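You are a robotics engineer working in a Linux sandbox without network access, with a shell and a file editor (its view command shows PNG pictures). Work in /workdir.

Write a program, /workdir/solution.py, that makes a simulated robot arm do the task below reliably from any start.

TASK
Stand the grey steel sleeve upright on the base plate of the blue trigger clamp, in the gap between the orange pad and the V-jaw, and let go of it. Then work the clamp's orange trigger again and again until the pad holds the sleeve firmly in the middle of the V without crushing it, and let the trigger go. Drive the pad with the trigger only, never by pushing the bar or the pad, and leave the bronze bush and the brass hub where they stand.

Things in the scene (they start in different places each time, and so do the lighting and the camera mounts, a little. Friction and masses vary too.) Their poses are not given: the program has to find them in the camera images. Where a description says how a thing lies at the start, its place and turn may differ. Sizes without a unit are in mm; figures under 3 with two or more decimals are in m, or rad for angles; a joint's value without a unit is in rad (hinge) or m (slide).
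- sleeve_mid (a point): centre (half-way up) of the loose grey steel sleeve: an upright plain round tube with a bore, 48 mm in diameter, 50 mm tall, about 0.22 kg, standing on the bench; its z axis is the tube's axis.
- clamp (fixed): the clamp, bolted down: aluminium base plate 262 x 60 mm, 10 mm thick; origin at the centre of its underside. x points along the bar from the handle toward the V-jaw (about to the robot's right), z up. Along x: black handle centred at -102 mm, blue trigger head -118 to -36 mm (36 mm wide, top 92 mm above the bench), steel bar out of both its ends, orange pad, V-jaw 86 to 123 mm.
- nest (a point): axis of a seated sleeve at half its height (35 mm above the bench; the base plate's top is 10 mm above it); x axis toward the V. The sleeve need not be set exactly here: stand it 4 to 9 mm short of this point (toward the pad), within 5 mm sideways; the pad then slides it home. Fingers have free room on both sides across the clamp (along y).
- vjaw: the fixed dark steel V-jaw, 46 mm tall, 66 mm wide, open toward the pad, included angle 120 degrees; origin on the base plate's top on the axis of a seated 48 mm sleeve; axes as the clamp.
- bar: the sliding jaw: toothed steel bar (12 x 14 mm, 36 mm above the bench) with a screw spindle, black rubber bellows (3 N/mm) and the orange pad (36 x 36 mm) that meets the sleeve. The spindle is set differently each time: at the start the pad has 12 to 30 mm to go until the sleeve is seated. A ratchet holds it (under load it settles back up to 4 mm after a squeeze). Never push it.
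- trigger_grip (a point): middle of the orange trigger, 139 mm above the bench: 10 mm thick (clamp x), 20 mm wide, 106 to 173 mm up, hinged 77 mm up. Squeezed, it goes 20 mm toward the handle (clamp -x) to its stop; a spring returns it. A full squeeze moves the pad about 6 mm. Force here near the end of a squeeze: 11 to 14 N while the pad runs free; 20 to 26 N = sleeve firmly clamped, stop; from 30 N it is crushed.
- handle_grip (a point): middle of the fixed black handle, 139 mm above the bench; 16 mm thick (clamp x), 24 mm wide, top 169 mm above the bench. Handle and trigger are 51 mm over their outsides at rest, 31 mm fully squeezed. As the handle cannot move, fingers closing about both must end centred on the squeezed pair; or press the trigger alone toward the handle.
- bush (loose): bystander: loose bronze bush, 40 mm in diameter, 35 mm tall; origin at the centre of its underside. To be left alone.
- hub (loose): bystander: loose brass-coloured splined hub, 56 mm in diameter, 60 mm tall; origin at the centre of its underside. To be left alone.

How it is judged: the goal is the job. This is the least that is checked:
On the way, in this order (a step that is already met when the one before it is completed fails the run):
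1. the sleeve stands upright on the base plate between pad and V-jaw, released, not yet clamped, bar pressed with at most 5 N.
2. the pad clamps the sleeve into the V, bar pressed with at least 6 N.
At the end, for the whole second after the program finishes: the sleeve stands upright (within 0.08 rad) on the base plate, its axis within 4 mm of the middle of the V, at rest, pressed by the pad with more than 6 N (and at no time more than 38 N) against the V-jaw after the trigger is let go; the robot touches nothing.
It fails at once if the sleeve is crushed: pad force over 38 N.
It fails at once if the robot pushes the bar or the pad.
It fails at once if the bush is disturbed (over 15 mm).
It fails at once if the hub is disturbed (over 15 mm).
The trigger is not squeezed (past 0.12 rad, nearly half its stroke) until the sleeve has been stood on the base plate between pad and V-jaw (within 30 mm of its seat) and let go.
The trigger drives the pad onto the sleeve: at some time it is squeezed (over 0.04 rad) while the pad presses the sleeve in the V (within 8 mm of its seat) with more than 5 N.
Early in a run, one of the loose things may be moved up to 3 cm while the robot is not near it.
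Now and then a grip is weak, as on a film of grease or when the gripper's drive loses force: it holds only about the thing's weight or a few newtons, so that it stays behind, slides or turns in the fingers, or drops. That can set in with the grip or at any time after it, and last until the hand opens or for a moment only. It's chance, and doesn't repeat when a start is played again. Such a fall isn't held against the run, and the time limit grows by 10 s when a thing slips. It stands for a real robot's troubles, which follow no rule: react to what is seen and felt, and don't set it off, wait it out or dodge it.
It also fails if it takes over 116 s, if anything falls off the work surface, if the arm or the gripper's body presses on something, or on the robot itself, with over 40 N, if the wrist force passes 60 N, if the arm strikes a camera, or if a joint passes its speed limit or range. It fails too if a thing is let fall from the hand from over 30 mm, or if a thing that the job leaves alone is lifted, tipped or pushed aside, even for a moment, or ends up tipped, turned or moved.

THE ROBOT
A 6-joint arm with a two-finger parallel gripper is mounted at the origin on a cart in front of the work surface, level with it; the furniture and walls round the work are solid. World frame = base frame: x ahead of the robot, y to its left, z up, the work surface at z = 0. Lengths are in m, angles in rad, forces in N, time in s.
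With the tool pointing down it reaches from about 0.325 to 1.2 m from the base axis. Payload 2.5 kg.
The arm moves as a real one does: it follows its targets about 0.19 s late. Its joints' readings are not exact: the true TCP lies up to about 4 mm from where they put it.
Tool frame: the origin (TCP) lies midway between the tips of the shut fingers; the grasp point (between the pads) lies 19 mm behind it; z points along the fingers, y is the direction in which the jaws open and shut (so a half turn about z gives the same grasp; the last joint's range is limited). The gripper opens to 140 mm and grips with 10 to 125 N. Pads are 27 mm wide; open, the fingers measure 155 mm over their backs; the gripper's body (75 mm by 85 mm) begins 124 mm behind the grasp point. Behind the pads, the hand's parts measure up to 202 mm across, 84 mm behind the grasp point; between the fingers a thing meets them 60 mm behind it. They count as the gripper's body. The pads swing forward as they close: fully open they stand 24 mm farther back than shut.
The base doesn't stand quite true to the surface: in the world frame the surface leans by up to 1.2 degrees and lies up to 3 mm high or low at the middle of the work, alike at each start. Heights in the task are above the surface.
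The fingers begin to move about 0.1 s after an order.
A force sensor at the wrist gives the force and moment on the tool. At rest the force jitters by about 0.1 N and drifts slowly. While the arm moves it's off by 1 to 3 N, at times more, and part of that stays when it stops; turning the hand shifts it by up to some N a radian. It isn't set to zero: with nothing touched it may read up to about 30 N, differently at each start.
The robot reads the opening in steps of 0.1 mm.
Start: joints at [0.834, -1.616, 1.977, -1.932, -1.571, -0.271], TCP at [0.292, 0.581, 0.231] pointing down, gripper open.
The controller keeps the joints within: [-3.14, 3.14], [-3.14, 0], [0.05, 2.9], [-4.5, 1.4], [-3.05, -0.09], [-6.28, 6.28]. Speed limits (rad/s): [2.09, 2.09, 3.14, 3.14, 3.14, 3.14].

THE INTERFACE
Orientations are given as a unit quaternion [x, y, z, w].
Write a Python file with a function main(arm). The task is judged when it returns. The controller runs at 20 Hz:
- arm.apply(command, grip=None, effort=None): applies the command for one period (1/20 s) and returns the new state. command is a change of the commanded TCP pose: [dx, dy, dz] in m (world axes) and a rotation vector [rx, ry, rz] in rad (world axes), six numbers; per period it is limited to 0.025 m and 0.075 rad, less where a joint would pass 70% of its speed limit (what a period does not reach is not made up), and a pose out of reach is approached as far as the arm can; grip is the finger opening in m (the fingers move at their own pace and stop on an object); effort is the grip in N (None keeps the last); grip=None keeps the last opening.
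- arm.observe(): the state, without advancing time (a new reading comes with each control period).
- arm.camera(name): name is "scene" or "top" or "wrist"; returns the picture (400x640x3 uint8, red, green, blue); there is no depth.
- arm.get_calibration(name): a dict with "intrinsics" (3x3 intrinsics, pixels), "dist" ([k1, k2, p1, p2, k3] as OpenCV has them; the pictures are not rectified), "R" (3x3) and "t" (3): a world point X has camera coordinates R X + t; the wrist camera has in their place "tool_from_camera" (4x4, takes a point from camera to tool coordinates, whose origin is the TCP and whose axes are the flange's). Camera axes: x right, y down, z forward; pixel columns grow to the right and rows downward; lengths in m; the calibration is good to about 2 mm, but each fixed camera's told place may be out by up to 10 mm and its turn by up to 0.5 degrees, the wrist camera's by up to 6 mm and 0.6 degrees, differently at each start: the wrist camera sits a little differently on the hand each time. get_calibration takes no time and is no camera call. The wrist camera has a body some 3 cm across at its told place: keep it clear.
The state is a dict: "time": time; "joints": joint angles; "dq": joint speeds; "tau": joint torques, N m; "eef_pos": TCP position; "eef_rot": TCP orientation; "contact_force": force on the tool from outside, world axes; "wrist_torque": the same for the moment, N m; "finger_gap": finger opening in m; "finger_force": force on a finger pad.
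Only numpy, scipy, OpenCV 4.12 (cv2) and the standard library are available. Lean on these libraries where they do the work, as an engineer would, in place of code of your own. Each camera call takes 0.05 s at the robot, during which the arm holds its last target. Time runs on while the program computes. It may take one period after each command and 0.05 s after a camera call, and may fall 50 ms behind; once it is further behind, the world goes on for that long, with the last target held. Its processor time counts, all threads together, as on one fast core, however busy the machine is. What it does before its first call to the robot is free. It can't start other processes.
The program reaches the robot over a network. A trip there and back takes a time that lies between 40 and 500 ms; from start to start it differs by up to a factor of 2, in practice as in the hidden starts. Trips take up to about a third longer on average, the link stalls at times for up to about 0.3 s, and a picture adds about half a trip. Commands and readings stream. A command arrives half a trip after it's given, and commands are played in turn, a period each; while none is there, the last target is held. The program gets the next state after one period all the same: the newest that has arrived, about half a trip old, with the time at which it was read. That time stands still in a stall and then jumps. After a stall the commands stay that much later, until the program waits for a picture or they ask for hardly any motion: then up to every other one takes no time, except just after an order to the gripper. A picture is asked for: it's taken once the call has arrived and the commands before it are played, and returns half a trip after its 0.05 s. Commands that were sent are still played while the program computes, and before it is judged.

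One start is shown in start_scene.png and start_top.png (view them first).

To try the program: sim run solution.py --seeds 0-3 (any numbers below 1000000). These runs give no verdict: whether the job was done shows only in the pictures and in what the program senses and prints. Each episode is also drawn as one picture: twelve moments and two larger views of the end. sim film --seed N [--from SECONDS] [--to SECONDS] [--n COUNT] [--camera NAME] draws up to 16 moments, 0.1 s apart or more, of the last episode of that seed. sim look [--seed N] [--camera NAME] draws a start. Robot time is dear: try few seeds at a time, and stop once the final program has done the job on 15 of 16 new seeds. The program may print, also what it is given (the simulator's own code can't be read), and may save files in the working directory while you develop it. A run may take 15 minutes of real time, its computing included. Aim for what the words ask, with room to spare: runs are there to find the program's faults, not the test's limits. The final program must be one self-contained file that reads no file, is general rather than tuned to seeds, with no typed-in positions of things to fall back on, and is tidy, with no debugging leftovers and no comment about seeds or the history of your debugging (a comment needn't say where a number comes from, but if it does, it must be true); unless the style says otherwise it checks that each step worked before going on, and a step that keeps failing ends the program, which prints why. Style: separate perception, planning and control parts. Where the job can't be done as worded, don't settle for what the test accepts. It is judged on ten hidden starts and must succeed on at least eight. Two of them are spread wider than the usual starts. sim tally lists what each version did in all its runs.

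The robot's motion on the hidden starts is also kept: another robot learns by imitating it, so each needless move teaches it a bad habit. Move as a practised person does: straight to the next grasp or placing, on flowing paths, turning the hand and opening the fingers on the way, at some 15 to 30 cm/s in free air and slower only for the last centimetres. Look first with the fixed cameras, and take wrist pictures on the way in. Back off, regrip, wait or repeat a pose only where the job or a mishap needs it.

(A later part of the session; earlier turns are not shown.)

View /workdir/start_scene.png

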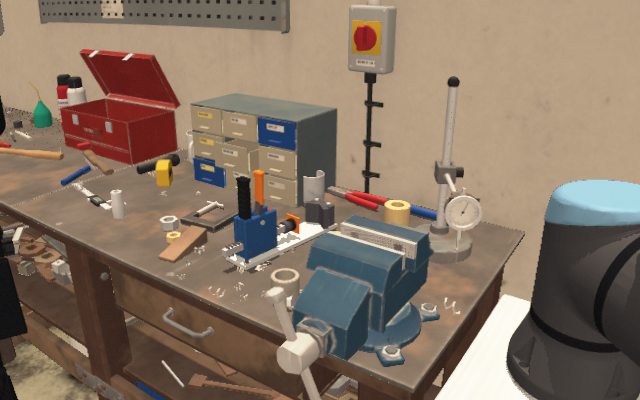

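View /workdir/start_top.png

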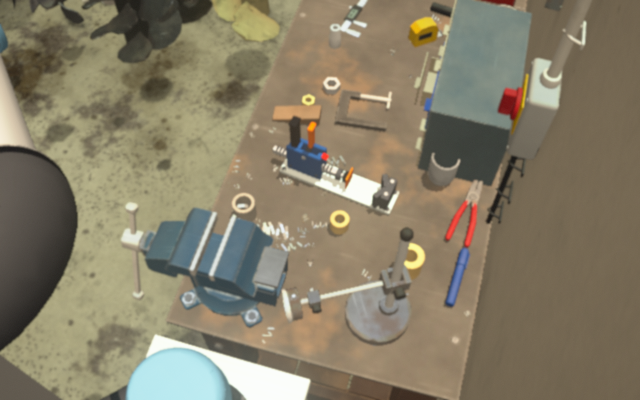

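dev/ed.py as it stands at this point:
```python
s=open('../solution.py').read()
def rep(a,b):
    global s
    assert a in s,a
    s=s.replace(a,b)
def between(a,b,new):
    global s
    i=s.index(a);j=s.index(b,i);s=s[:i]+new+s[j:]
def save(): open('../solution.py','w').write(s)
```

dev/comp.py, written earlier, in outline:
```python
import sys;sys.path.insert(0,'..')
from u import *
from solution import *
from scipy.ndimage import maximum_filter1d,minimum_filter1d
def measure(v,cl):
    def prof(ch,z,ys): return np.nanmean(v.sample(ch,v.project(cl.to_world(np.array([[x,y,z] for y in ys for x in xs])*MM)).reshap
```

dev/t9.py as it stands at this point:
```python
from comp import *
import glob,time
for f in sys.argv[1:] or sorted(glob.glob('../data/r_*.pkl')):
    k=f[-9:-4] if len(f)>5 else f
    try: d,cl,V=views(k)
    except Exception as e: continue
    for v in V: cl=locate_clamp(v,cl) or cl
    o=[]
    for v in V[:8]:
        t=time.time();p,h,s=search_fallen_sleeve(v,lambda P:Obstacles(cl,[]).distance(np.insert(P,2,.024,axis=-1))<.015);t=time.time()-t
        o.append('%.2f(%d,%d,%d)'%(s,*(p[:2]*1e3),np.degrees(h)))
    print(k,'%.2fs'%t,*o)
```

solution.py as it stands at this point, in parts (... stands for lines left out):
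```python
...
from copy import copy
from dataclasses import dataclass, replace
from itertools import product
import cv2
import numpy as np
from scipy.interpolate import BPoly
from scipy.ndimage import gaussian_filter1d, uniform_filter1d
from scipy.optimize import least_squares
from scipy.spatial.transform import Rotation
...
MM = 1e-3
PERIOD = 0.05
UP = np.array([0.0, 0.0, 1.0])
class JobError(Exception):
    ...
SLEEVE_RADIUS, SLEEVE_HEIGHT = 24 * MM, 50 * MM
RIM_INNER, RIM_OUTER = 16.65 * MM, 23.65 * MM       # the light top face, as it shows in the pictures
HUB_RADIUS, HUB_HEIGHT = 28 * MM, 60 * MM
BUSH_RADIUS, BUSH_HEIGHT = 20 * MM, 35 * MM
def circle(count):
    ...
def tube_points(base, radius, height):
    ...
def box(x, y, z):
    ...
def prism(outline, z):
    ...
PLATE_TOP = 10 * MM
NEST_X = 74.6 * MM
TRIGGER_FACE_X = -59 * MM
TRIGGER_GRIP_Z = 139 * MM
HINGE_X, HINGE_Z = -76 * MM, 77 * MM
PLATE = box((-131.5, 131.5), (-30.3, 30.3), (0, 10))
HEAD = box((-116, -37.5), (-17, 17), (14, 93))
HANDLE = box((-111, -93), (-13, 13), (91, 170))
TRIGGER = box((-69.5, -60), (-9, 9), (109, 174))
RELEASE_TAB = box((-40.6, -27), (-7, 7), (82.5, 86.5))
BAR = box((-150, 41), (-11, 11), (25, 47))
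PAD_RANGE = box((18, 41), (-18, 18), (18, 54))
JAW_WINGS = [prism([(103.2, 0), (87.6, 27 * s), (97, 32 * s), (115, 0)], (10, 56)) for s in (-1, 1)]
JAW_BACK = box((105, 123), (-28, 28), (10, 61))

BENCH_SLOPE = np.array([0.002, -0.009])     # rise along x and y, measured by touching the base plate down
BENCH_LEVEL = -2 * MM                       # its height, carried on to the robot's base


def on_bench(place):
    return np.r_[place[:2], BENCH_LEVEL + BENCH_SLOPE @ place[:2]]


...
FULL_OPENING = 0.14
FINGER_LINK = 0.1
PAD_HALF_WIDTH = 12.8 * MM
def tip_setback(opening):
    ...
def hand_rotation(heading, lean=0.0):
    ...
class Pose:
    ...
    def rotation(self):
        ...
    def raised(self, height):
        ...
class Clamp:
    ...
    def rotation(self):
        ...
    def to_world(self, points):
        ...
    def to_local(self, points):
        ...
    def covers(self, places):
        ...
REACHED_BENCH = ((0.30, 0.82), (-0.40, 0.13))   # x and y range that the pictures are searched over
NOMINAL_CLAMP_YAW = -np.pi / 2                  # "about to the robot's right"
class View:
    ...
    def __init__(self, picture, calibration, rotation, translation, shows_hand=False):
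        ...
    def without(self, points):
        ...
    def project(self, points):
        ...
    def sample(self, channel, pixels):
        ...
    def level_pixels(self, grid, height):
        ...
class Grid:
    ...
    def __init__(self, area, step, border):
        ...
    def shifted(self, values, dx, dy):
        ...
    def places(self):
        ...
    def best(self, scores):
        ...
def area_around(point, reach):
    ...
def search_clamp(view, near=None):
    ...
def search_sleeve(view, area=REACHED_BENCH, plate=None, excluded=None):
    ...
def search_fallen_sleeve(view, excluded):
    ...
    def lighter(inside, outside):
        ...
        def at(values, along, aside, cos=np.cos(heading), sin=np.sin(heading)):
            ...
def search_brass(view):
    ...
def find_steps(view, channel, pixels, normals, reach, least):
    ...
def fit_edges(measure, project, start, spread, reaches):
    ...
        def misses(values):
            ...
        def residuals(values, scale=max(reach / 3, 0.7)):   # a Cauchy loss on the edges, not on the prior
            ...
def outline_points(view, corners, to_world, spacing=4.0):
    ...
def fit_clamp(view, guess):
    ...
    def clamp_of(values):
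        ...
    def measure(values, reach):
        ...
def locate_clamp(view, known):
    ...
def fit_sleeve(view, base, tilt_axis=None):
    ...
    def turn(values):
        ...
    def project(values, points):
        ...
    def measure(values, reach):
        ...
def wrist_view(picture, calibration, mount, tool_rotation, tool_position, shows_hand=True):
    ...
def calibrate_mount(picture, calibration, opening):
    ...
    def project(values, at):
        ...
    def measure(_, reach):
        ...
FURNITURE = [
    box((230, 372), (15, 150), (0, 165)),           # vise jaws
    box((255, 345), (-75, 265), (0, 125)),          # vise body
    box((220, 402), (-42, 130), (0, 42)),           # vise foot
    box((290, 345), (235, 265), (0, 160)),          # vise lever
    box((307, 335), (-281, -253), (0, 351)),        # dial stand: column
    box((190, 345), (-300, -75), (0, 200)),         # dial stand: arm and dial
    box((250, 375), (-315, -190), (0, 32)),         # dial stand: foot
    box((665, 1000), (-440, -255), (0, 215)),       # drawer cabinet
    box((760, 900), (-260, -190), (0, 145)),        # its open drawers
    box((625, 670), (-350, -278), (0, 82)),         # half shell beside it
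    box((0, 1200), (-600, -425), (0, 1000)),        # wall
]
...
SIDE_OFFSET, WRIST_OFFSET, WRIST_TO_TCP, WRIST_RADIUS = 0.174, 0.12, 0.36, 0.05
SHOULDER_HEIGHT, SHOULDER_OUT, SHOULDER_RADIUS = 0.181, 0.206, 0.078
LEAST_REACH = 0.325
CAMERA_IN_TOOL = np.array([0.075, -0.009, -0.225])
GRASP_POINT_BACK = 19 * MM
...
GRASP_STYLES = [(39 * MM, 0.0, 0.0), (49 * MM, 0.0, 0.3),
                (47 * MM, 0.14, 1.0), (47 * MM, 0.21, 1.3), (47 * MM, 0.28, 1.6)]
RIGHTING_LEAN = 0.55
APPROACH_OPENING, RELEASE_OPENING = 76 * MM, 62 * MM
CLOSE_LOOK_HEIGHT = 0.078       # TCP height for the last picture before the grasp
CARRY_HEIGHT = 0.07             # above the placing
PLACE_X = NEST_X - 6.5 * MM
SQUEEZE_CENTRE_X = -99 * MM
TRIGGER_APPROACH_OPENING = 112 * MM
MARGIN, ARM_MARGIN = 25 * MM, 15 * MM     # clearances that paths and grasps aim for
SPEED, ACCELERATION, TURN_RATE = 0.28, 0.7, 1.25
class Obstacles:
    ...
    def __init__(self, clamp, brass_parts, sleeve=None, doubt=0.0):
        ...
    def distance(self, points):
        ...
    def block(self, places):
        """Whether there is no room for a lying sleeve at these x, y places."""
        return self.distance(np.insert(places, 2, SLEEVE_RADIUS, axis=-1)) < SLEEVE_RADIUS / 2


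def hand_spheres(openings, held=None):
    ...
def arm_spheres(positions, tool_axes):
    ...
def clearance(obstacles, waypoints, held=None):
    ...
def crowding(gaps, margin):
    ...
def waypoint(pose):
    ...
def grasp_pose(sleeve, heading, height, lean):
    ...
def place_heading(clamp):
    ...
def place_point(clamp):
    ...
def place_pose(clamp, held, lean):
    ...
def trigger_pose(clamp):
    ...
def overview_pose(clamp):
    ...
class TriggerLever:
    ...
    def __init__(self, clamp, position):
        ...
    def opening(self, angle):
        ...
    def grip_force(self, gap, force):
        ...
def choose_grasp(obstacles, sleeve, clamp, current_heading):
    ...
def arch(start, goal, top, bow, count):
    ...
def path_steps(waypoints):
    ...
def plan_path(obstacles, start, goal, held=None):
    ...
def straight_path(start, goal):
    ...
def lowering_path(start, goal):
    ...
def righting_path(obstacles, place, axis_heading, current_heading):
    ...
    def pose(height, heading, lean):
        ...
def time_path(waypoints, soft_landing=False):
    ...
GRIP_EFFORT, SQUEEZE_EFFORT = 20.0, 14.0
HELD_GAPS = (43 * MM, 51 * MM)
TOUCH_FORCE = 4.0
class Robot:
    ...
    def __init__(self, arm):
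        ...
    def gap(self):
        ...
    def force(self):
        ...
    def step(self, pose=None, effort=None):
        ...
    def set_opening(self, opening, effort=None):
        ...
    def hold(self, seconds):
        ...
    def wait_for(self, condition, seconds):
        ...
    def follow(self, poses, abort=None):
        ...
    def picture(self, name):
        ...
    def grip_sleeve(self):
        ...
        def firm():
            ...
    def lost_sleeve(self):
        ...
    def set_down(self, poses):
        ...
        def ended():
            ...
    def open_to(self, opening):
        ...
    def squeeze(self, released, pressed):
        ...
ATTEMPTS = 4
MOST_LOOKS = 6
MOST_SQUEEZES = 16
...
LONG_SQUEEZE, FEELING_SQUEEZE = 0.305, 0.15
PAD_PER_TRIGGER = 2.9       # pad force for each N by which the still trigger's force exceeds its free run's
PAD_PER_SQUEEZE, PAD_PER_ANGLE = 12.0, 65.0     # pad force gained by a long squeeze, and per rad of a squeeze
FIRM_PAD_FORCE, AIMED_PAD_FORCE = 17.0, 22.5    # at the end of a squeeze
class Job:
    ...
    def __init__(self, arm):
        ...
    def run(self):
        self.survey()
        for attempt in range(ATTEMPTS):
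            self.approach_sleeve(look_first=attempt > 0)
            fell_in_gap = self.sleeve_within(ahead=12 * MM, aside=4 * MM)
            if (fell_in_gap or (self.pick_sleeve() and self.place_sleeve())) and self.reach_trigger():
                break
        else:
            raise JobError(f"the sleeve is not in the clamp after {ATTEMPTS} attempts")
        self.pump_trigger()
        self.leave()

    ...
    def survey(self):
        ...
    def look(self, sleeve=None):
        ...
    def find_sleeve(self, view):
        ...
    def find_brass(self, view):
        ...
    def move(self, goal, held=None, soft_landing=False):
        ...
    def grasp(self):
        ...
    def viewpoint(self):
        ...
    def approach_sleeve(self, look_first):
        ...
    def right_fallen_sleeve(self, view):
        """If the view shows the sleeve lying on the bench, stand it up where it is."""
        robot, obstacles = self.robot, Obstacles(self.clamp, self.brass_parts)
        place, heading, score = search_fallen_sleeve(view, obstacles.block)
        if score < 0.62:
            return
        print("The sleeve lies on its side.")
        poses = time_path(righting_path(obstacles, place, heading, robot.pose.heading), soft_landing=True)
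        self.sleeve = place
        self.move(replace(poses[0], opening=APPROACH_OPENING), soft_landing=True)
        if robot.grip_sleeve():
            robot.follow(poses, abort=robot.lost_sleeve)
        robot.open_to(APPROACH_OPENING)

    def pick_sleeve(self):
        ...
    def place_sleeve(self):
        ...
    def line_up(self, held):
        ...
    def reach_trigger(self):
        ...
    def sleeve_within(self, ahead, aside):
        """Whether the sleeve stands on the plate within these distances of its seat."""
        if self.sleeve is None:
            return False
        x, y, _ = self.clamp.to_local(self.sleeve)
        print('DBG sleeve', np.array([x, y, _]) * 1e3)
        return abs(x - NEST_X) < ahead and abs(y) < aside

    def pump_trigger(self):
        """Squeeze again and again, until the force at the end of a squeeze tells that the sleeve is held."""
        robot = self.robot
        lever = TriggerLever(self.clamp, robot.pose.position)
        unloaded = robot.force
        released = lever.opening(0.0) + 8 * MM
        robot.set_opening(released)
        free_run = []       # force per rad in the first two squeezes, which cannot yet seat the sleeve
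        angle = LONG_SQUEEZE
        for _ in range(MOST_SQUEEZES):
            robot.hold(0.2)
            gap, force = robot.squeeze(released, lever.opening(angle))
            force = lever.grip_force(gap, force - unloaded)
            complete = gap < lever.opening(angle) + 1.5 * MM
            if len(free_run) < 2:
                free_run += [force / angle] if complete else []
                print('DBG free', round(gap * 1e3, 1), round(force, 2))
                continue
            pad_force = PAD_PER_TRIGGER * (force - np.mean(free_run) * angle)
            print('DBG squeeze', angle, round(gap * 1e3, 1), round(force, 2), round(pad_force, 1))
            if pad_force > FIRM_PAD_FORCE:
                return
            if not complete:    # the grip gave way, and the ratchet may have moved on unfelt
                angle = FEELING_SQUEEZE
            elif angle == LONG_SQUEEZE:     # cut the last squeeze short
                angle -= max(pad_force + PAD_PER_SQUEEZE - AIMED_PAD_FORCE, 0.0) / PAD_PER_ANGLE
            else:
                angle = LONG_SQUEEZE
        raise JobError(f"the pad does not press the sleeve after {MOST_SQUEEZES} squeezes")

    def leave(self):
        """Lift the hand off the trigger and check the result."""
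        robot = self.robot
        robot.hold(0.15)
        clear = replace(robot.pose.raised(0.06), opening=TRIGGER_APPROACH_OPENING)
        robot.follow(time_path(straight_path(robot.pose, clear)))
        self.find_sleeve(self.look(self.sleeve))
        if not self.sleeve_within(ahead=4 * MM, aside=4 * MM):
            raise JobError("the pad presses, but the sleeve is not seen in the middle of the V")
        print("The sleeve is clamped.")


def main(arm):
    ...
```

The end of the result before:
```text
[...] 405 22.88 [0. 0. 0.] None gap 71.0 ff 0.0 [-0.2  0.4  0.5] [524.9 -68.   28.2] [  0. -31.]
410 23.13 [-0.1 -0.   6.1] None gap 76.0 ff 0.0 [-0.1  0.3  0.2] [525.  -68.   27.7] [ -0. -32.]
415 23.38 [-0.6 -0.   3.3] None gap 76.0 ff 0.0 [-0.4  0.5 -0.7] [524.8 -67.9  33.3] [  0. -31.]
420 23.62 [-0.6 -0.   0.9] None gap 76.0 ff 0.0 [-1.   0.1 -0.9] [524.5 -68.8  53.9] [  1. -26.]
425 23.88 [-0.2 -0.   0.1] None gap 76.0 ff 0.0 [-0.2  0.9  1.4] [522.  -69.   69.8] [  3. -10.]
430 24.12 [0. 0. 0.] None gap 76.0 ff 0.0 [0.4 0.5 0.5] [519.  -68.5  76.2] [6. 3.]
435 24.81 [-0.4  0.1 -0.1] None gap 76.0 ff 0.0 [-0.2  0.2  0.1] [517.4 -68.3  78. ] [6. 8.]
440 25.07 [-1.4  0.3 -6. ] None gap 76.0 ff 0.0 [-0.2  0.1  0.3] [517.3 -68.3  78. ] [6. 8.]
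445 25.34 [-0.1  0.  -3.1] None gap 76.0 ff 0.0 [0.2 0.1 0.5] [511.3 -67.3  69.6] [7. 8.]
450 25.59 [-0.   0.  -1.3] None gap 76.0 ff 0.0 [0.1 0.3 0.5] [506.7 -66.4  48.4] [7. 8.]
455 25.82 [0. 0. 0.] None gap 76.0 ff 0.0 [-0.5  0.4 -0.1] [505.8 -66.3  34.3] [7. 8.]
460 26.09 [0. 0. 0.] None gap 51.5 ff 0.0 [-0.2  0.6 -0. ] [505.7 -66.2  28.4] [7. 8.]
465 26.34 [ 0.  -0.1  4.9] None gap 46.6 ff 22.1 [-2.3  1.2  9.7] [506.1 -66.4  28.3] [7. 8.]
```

```bash
cd /workdir/dev; python3 - <<'E'
from ed import *
rep('''        """Whether there is no room for a lying sleeve at these x, y places."""
        return self.distance(np.insert(places, 2, SLEEVE_RADIUS, axis=-1)) < SLEEVE_RADIUS / 2
''','''        """Whether there is no room on the bench for a lying sleeve at these x, y places."""
        return self.distance(np.insert(places, 2, PLATE_TOP, axis=-1)) < SLEEVE_RADIUS / 2
''')
rep("if score < 0.62:","if score < 0.6:")
save()
E
sed -i 's/lambda P:Obstacles(cl,\[\]).distance(np.insert(P,2,.024,axis=-1))<.015/Obstacles(cl,[]).block/' t9.py; python3 t9.py; python3 - <<'E'
from comp import *
d,cl,V=views('74451')
for v in V: cl=locate_clamp(v,cl) or cl
O=Obstacles(cl,search_brass(V[-1]));p,h,s=search_fallen_sleeve(V[-1],O.block);print(cl.to_local(p),np.degrees(h-cl.yaw),s)
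w=righting_path(O,p,h,place_heading(cl));print(np.degrees(w[[0,-1],3:5]).round().ravel(),[round(g.min()*1e3) for g in clearance(O,w)])
E
```

```text
19611 0.25s 0.39(536,14,172) 0.30(440,-111,112) 0.32(598,-284,14) 0.50(470,-250,142) 0.34(606,-55,142)
36621 0.24s 0.34(544,-274,105) 0.60(518,-66,90) 0.69(518,-66,90) 0.35(532,68,67) 0.33(640,-382,0) 0.38(782,-92,7) 0.38(594,84,75)
42800 0.23s 0.58(528,14,142) 0.41(630,-382,0) 0.56(677,43,7) 0.33(677,51,7)
46667 0.22s 0.45(408,-324,45) 0.53(764,-80,0) 0.39(683,35,7) 0.37(622,-45,90)
53643 0.22s 0.58(762,-86,0) 0.57(774,-90,0)
56708 0.23s 0.27(488,112,142) 0.52(762,-84,0) 0.52(762,-84,0) 0.29(416,49,127) 0.37(420,53,135) 0.30(406,-66,90) 0.50(762,-84,0) 0.39(430,62,67)
65527 0.22s 0.53(698,-86,14) 0.33(636,-372,112) 0.39(788,-26,90) 0.38(784,-92,7)
68456 0.25s 0.30(430,68,14) 0.43(472,-330,97) 0.34(448,-256,157) 0.36(636,-384,165)
73023 0.23s 0.34(418,53,135) 0.57(374,-161,59) 0.33(544,-284,105) 0.37(534,-294,119)
74451 0.27s 0.26(516,26,127) 0.67(598,-158,29)
81302 0.28s 0.55(766,-84,0) 0.58(774,-90,0) 0.44(782,-66,7) 0.44(782,-66,7) 0.43(782,-66,7) 0.42(782,-66,7) 0.42(782,-66,7) 0.44(782,-66,7)
82839 0.23s 0.40(416,37,45) 0.53(764,-88,0) 0.49(442,60,105) 0.45(442,60,105) 0.46(442,60,105) 0.44(442,60,105) 0.43(442,60,105) 0.45(442,60,105)
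84824 0.22s 0.49(376,-66,127) 0.50(752,-86,172) 0.31(566,106,75) 0.28(484,-115,7)
86599 0.21s 0.51(458,-186,7) 0.31(700,-150,0) 0.44(534,66,59) 0.37(714,-37,52)
87032 0.22s 0.41(424,74,7) 0.33(522,0,165) 0.32(554,72,165) 0.34(362,-74,52) 0.42(454,-326,59) 0.39(486,-334,97)
91570 0.22s 0.44(762,-66,7) 0.58(762,-92,0) 0.33(400,-222,105) 0.37(398,-220,105) 0.36(398,-220,105) 0.36(398,-220,105) 0.37(398,-220,105) 0.36(398,-220,105)
95294 0.25s 0.42(416,-224,52) 0.53(764,-97,0) 0.42(424,-208,52) 0.38(520,-260,157) 0.55(764,-97,0) 0.58(526,-208,165) 0.50(522,-210,150)
[ 0.1197 -0.0659  0.001 ] 89.28408333195088 0.6704238057136536
[210. -32.  60.  32.] [-3, 47]
```

```bash
cd /workdir/dev; cp ../solution.py sol_dbg.py; python3 - <<'E'
import ed,re
from ed import *
ed.s=re.sub(r" *print\('DBG.*\n","",ed.s)
rep("x, y, _ = self.clamp.to_local(self.sleeve)","x, y = self.clamp.to_local(self.sleeve)[:2]")
rep('''BENCH_SLOPE = np.array([0.002, -0.009])     # rise along x and y, measured by touching the base plate down
BENCH_LEVEL = -2 * MM                       # its height, carried on to the robot's base''',
'''BENCH_SLOPE = np.array([0.002, -0.009])     # the bench's rise along x and y in the world frame
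BENCH_LEVEL = -2 * MM                       # the height of its plane at the robot's base''')
rep('''        self.pump_trigger()
        self.leave()
''','''        pad_force = self.pump_trigger()
        self.leave()
        print(f"The sleeve is clamped; the last squeeze pressed it with about {pad_force:.0f} N.")
''')
rep('''        print("The sleeve is clamped.")
''','')
rep('''            if pad_force > FIRM_PAD_FORCE:
                return
''','''            if pad_force > FIRM_PAD_FORCE:
                return pad_force
''')
rep('''"""Squeeze again and again, until the force at the end of a squeeze tells that the sleeve is held."""''',
'''"""Squeeze until the force at the end of a squeeze tells that the sleeve is held. Returns the pad's force."""''')
rep('''                free_run += [force / angle] if complete else []
''','''                if complete:
                    free_run.append(force / angle)
''')
rep("        if score < 0.6:\n            return\n","        if score < 0.6:\n            return\n")
save()
E
cd ..; python3 - <<'E'
import ast,re
s=open('solution.py').read();t=ast.parse(s)
names=set()
for n in ast.walk(t):
    if isinstance(n,(ast.FunctionDef,ast.ClassDef)): names.add(n.name)
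for n in t.body:
    if isinstance(n,ast.Assign):
        for x in ast.walk(n.targets[0]):
            if isinstance(x,ast.Name): names.add(x.id)
    if isinstance(n,(ast.Import,ast.ImportFrom)): names|={a.asname or a.name for a in n.names}
print([n for n in names if len(re.findall(r'\b%s\b'%n,s))<2], [i+1 for i,l in enumerate(s.split('\n')) if len(l)>120])
E
grep -n -i "dbg\|seed" solution.py; sed -n '/^# Job/,$p' solution.py; sim run solution.py --seeds 200-203
```

```text
['main'] []
# Job
# ======================================================================================

ATTEMPTS = 4
MOST_LOOKS = 6
MOST_SQUEEZES = 16
# Trigger angles: a long squeeze stops just short of the end stop and moves the pad 4 mm; a feeling
# squeeze only takes up the load.
LONG_SQUEEZE, FEELING_SQUEEZE = 0.305, 0.15
PAD_PER_TRIGGER = 2.9       # pad force for each N by which the still trigger's force exceeds its free run's
PAD_PER_SQUEEZE, PAD_PER_ANGLE = 12.0, 65.0     # pad force gained by a long squeeze, and per rad of a squeeze
FIRM_PAD_FORCE, AIMED_PAD_FORCE = 17.0, 22.5    # at the end of a squeeze


class Job:
    """The steps of the task, and what is known about the scene."""

    def __init__(self, arm):
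        self.robot = Robot(arm)
        self.wrist_calibration = arm.get_calibration("wrist")
        self.top_calibration = arm.get_calibration("top")
        self.mount = None
        self.clamp = None
        self.clamp_doubt = 20 * MM      # until the wrist camera has seen the clamp
        self.sleeve = None              # centre of its underside, while it stands at a known place
        self.brass_parts = []

    def run(self):
        self.survey()
        for attempt in range(ATTEMPTS):
            self.approach_sleeve(look_first=attempt > 0)
            fell_in_gap = self.sleeve_within(ahead=12 * MM, aside=4 * MM)
            if (fell_in_gap or (self.pick_sleeve() and self.place_sleeve())) and self.reach_trigger():
                break
        else:
            raise JobError(f"the sleeve is not in the clamp after {ATTEMPTS} attempts")
        pad_force = self.pump_trigger()
        self.leave()
        print(f"The sleeve is clamped; the last squeeze pressed it with about {pad_force:.0f} N.")

    # Looking ---------------------------------------------------------------------------

    def survey(self):
        """Find everything roughly from above, and calibrate the wrist camera on the open fingers."""
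        robot, top = self.robot, self.top_calibration
        for _ in range(ATTEMPTS):
            view = View(robot.picture("top"), top, top["R"], top["t"])
            self.clamp, score = search_clamp(view)
            self.mount = calibrate_mount(robot.picture("wrist"), self.wrist_calibration, robot.gap)
            if score > 0.35 and self.mount is not None:
                break
        else:
            raise JobError("the finger tips are not made out" if self.mount is None else "the clamp is not found")
        sleeve, score = search_sleeve(view, excluded=self.clamp.covers)
        self.sleeve = sleeve if score > 0.45 else None
        self.brass_parts = search_brass(view)

    def look(self, sleeve=None):
        """Take a wrist picture and refine the clamp's pose in it; a `sleeve` may hide part of the clamp."""
        robot = self.robot
        robot.hold(0.3)
        picture = robot.picture("wrist")
        view = wrist_view(picture, self.wrist_calibration, self.mount,
                          Rotation.from_quat(robot.state["eef_rot"]), robot.state["eef_pos"])
        around = view if sleeve is None else view.without(tube_points(sleeve, SLEEVE_RADIUS + 2 * MM, SLEEVE_HEIGHT))
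        clamp = locate_clamp(around, self.clamp)
        if clamp is not None:
            self.clamp, self.clamp_doubt = clamp, 0.0
        return view

    def find_sleeve(self, view):
        """Update the sleeve's place from a wrist view: near where it was, or else anywhere."""
        gap = place_point(self.clamp)
        searches = [(REACHED_BENCH, None, 0.55), (area_around(gap, 0.025), gap[2], 0.5)]
        if self.sleeve is not None:
            plate = gap[2] if self.clamp.covers(self.sleeve[:2]) else None
            searches.insert(0, (area_around(self.sleeve, 0.06 if plate is None else 0.025), plate, 0.33))
        self.sleeve = None
        for area, plate, least in searches:
            place, score = search_sleeve(view, area, plate, self.clamp.covers if plate is None else None)
            if score > least:
                place, share = fit_sleeve(view, place)
                if share > 0.45:
                    self.sleeve = place
                    return

    def find_brass(self, view):
        seen = [part for part in search_brass(view) if not self.clamp.covers(part[:2])]
        unseen = [part for part in self.brass_parts if all(np.linalg.norm(part - new) > 0.05 for new in seen)]
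        self.brass_parts = seen + unseen

    # Moving ----------------------------------------------------------------------------

    def move(self, goal, held=None, soft_landing=False):
        """Go to a pose round the obstacles. False if a held sleeve is lost on the way."""
        robot = self.robot
        obstacles = Obstacles(self.clamp, self.brass_parts, self.sleeve, self.clamp_doubt)
        poses = time_path(plan_path(obstacles, robot.pose, goal, held), soft_landing)
        return robot.follow(poses, abort=None if held is None else robot.lost_sleeve)

    def grasp(self):
        return choose_grasp(Obstacles(self.clamp, self.brass_parts), self.sleeve, self.clamp, self.robot.pose.heading)

    def viewpoint(self):
        """Just above the grasp; or high up, while the sleeve or the room for the hand is in doubt."""
        if self.sleeve is not None:
            grasp = self.grasp()
            close = grasp.raised(CLOSE_LOOK_HEIGHT - grasp.position[2])
            hand_gap, _ = clearance(Obstacles(self.clamp, [], doubt=self.clamp_doubt), waypoint(close))
            if not self.clamp_doubt or hand_gap > 4 * MM:
                return close
        return overview_pose(self.clamp)

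    def approach_sleeve(self, look_first):
        """Come in over the sleeve and look at it from close by. After a mishap the hand may be there already."""
        robot = self.robot
        for look in range(MOST_LOOKS):
            if look > 0 or not look_first:
                self.move(self.viewpoint())
            view = self.look()
            self.find_sleeve(view)
            self.find_brass(view)
            if self.sleeve is None:
                self.right_fallen_sleeve(view)
            elif np.linalg.norm(self.sleeve - robot.pose.position) < 0.125:
                return
        raise JobError("no upright sleeve is to be seen")

    def right_fallen_sleeve(self, view):
        """If the view shows the sleeve lying on the bench, stand it up where it is."""
        robot, obstacles = self.robot, Obstacles(self.clamp, self.brass_parts)
        place, heading, score = search_fallen_sleeve(view, obstacles.block)
        if score < 0.6:
            return
        print("The sleeve lies on its side.")
        poses = time_path(righting_path(obstacles, place, heading, robot.pose.heading), soft_landing=True)
        self.sleeve = place
        self.move(replace(poses[0], opening=APPROACH_OPENING), soft_landing=True)
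        if robot.grip_sleeve():
            robot.follow(poses, abort=robot.lost_sleeve)
        robot.open_to(APPROACH_OPENING)

    def pick_sleeve(self):
        """Go down round the sleeve and grip it. False if it is not firmly in the fingers."""
        robot = self.robot
        self.move(self.grasp(), soft_landing=True)
        for _ in range(2):
            if robot.grip_sleeve():
                return True
            print("The grip did not take.")
            missed = robot.lost_sleeve()
            robot.open_to(APPROACH_OPENING)
            if missed:
                break
        return False

    def place_sleeve(self):
        """Carry the sleeve over the gap, line it up by one picture, stand it on the plate and let go."""
        robot = self.robot
        picked_at, self.sleeve = self.sleeve, None
        held = robot.pose.rotation.inv().apply(picked_at - robot.pose.position)
        if self.move(place_pose(self.clamp, held, robot.pose.lean).raised(CARRY_HEIGHT), held):
            held = self.line_up(held)
            hand = robot.pose
            # The plate's height follows more exactly from where the sleeve stood than from the picture.
            target = place_point(self.clamp)
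            step_up = 0.0 if self.clamp.covers(picked_at[:2]) else PLATE_TOP
            plate = picked_at[2] + BENCH_SLOPE @ (target - picked_at)[:2] + step_up
            landing = place_pose(self.clamp, held, hand.lean).raised(plate - target[2])
            if not robot.lost_sleeve() and robot.set_down(time_path(lowering_path(hand, landing), soft_landing=True)):
                robot.open_to(RELEASE_OPENING)
                self.sleeve = target
                return True
        print("The sleeve slipped from the fingers.")
        self.sleeve = picked_at
        robot.open_to(APPROACH_OPENING)
        return False

    def line_up(self, held):
        """Look at the clamp and at the sleeve in the fingers. Returns where the sleeve is in the tool frame."""
        for _ in range(2):
            hand = self.robot.pose
            expected = hand.position + hand.rotation.apply(held)
            view = self.look(expected)
            if not self.clamp_doubt:
                break
            self.robot.follow(time_path(straight_path(hand, hand.raised(0.06))))    # for a wider view
        else:
            raise JobError("the clamp is not made out from close by")
        for slide in np.arange(0, 30, 5) * MM:
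            seen, share = fit_sleeve(view, expected - slide * UP, hand.rotation.apply([0, 1, 0]))
            if share > 0.6:
                break
        shifted = share > 0.6 and np.linalg.norm(seen - expected) > 2.5 * MM
        return hand.rotation.inv().apply(seen - hand.position) if shifted else held

    def reach_trigger(self):
        """Put the open fingers round handle and trigger. True if the sleeve is seen standing in the gap."""
        self.move(trigger_pose(self.clamp))
        self.find_sleeve(self.look(self.sleeve))
        return self.sleeve_within(ahead=20 * MM, aside=6 * MM)

    def sleeve_within(self, ahead, aside):
        """Whether the sleeve stands on the plate within these distances of its seat."""
        if self.sleeve is None:
            return False
        x, y = self.clamp.to_local(self.sleeve)[:2]
        return abs(x - NEST_X) < ahead and abs(y) < aside

    def pump_trigger(self):
        """Squeeze until the force at the end of a squeeze tells that the sleeve is held. Returns the pad's force."""
        robot = self.robot
        lever = TriggerLever(self.clamp, robot.pose.position)
        unloaded = robot.force
        released = lever.opening(0.0) + 8 * MM
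        robot.set_opening(released)
        free_run = []       # force per rad in the first two squeezes, which cannot yet seat the sleeve
        angle = LONG_SQUEEZE
        for _ in range(MOST_SQUEEZES):
            robot.hold(0.2)
            gap, force = robot.squeeze(released, lever.opening(angle))
            force = lever.grip_force(gap, force - unloaded)
            complete = gap < lever.opening(angle) + 1.5 * MM
            if len(free_run) < 2:
                if complete:
                    free_run.append(force / angle)
                continue
            pad_force = PAD_PER_TRIGGER * (force - np.mean(free_run) * angle)
            if pad_force > FIRM_PAD_FORCE:
                return pad_force
            if not complete:    # the grip gave way, and the ratchet may have moved on unfelt
                angle = FEELING_SQUEEZE
            elif angle == LONG_SQUEEZE:     # cut the last squeeze short
                angle -= max(pad_force + PAD_PER_SQUEEZE - AIMED_PAD_FORCE, 0.0) / PAD_PER_ANGLE
            else:
                angle = LONG_SQUEEZE
        raise JobError(f"the pad does not press the sleeve after {MOST_SQUEEZES} squeezes")

    def leave(self):
        """Lift the hand off the trigger and check the result."""
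        robot = self.robot
        robot.hold(0.15)
        clear = replace(robot.pose.raised(0.06), opening=TRIGGER_APPROACH_OPENING)
        robot.follow(time_path(straight_path(robot.pose, clear)))
        self.find_sleeve(self.look(self.sleeve))
        if not self.sleeve_within(ahead=4 * MM, aside=4 * MM):
            raise JobError("the pad presses, but the sleeve is not seen in the middle of the V")


def main(arm):
    try:
        Job(arm).run()
    except JobError as error:
        print(f"Stopped: {error}")
seed 200: ran (27.17 s, 0.47 s of it while the program computed)
  peaks (forces smoothed over 0.04 s; joint_speed as a share of its limit): {'wrist_N': 28.49, 'joint_speed': 0.42}
  printed:
    The sleeve is clamped; the last squeeze pressed it with about 22 N.
seed 201: ran (25.65 s, 0.45 s of it while the program computed)
  peaks (forces smoothed over 0.04 s; joint_speed as a share of its limit): {'wrist_N': 30.79, 'joint_speed': 0.42}
  printed:
    The sleeve is clamped; the last squeeze pressed it with about 28 N.
seed 202: ran (28.17 s, 0.42 s of it while the program computed)
  peaks (forces smoothed over 0.04 s; joint_speed as a share of its limit): {'wrist_N': 25.22, 'joint_speed': 0.37}
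  printed:
    The sleeve is clamped; the last squeeze pressed it with about 19 N.
seed 203: stopped at 12.31 s: the force at the wrist passed 60 N (12.31 s, 0.28 s of it while the program computed)
  peaks (forces smoothed over 0.04 s; joint_speed as a share of its limit): {'wrist_N': 62.38, 'joint_speed': 0.42}
seed 200 drawn, picture: /workdir/pics/film_30_200.png
seed 201 drawn, picture: /workdir/pics/film_30_201.png
seed 202 drawn, picture: /workdir/pics/film_30_202.png
seed 203 drawn, picture: /workdir/pics/film_30_203.png
4 run
```

View /workdir/pics/film_30_203.png

```bash
cd /workdir; sim film --seed 203 --from 8.5 --to 12.3 --n 16 --camera wrist; sim tally | tail -3
```

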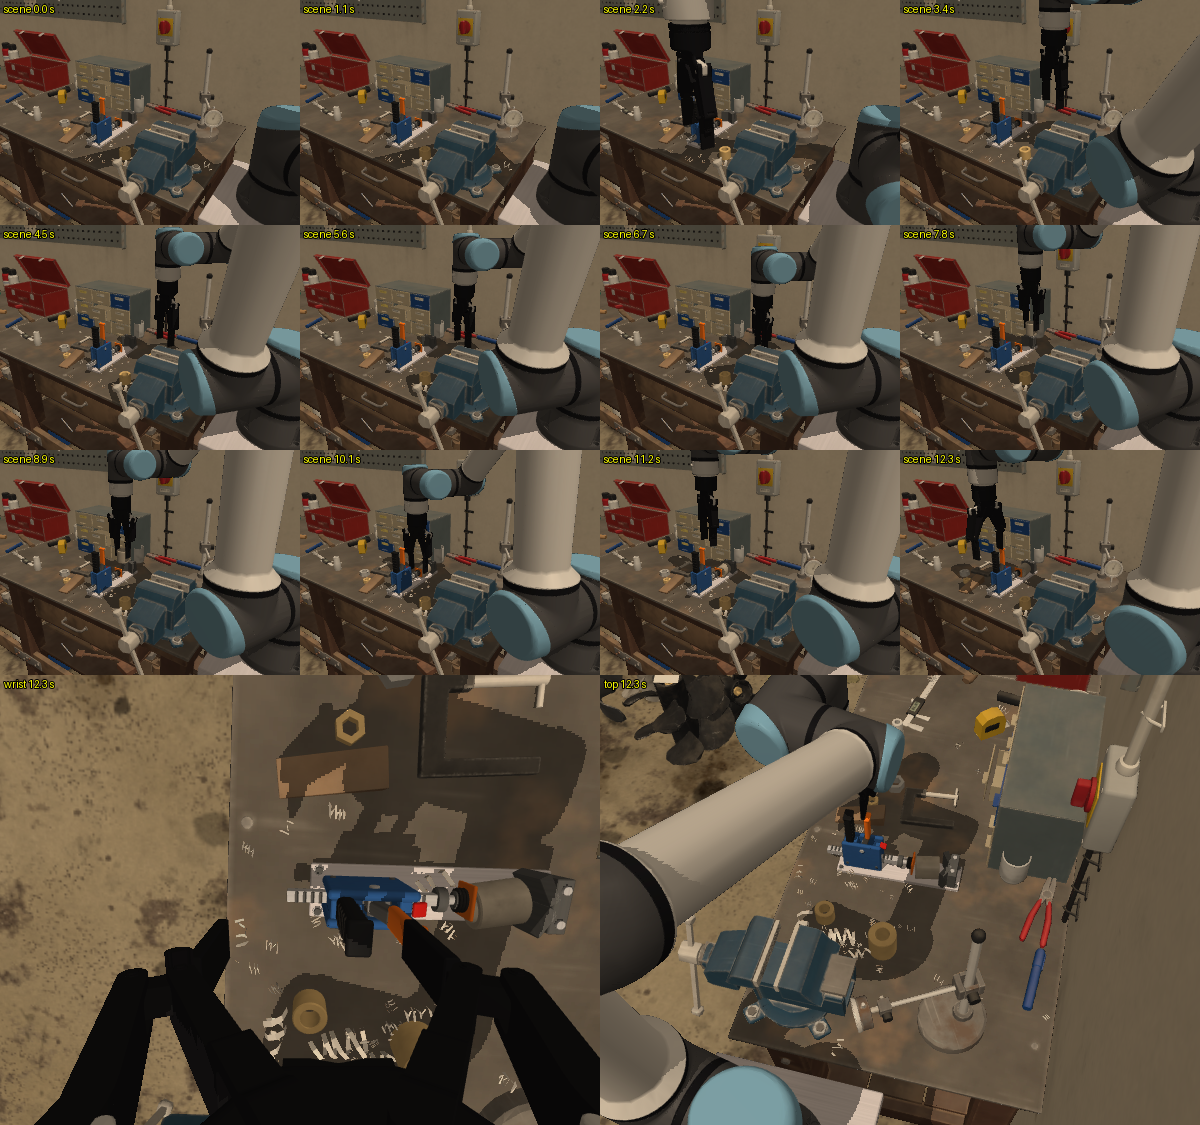

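```text
picture: /workdir/pics/part_7_203.png
version 11, dev/run.py: 2 runs, on seeds 10,103; peak wrist force 66 N, highest fall 51 mm, largest shift of a thing to be left alone 0 mm
version 12, dev/run.py: 2 runs, on seeds 1,12; peak wrist force 35 N, highest fall 2 mm, largest shift of a thing to be left alone 0 mm
version 13, solution.py as it stands: 4 runs, on seeds 200-203; peak wrist force 62 N, highest fall 7 mm, largest shift of a thing to be left alone 0 mm
```

View /workdir/pics/part_7_203.png

```bash
cd /workdir/dev; cat sol_dbg.py rec.py > run.py; cd ..; sim run dev/run.py --seeds 203
```

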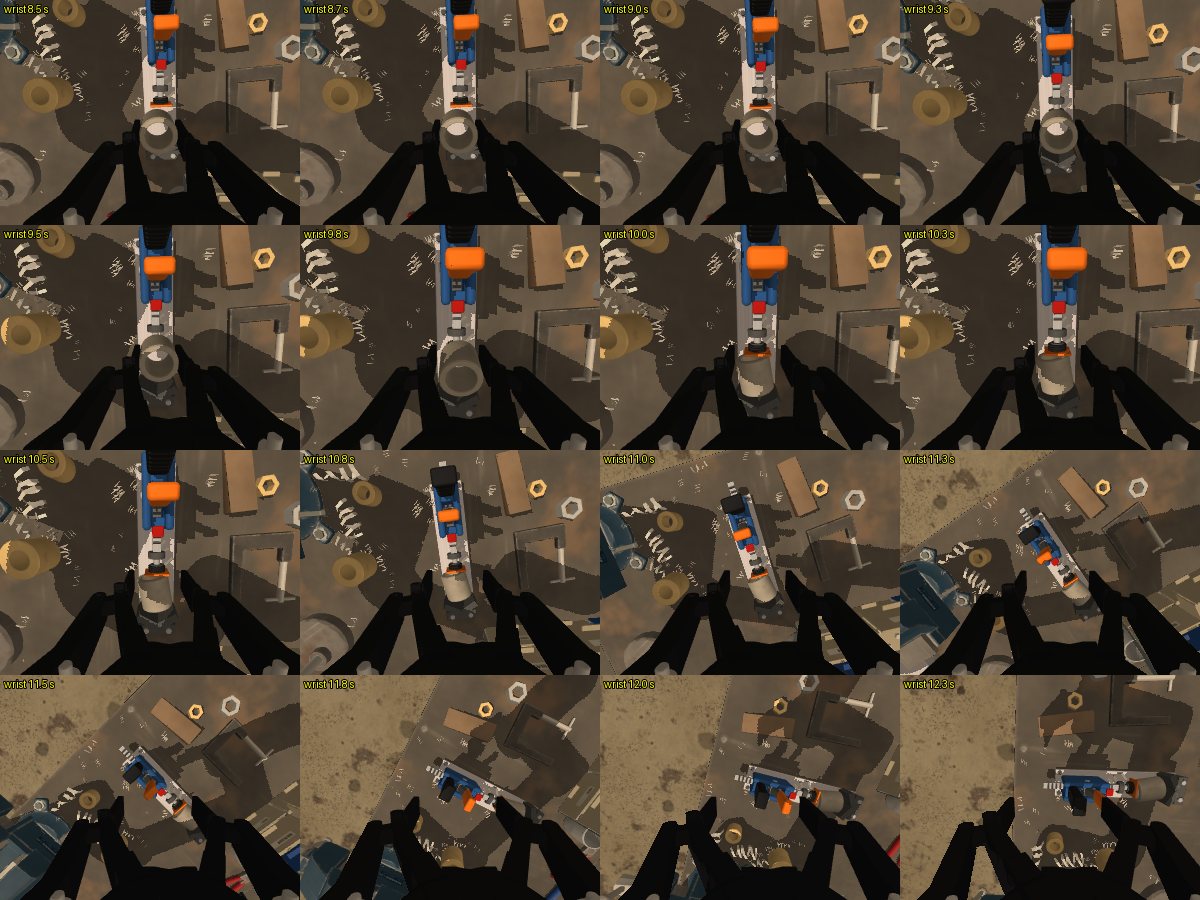

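```text
seed 203: stopped at 12.36 s: the force at the wrist passed 60 N (12.36 s, 0.29 s of it while the program computed)
  peaks (forces smoothed over 0.04 s; joint_speed as a share of its limit): {'wrist_N': 62.4, 'joint_speed': 0.42}
  printed:
    DBG look None
    DBG find [ 0.4597 -0.1796  0.0006] 0.83 0.96
    DBG sleeve [ 119.6192 -152.3388    0.7877]
    DBG look [ 0.6203 -0.1138  0.0098]
    DBG held [-0.1449 -0.1046  1.7377] 0.77 0.0
    DBG touch [ 0.3444 -0.8726 40.9721] 8.23501367364552
    rec 80885
seed 203 drawn, picture: /workdir/pics/film_31_203.png
1 run
```

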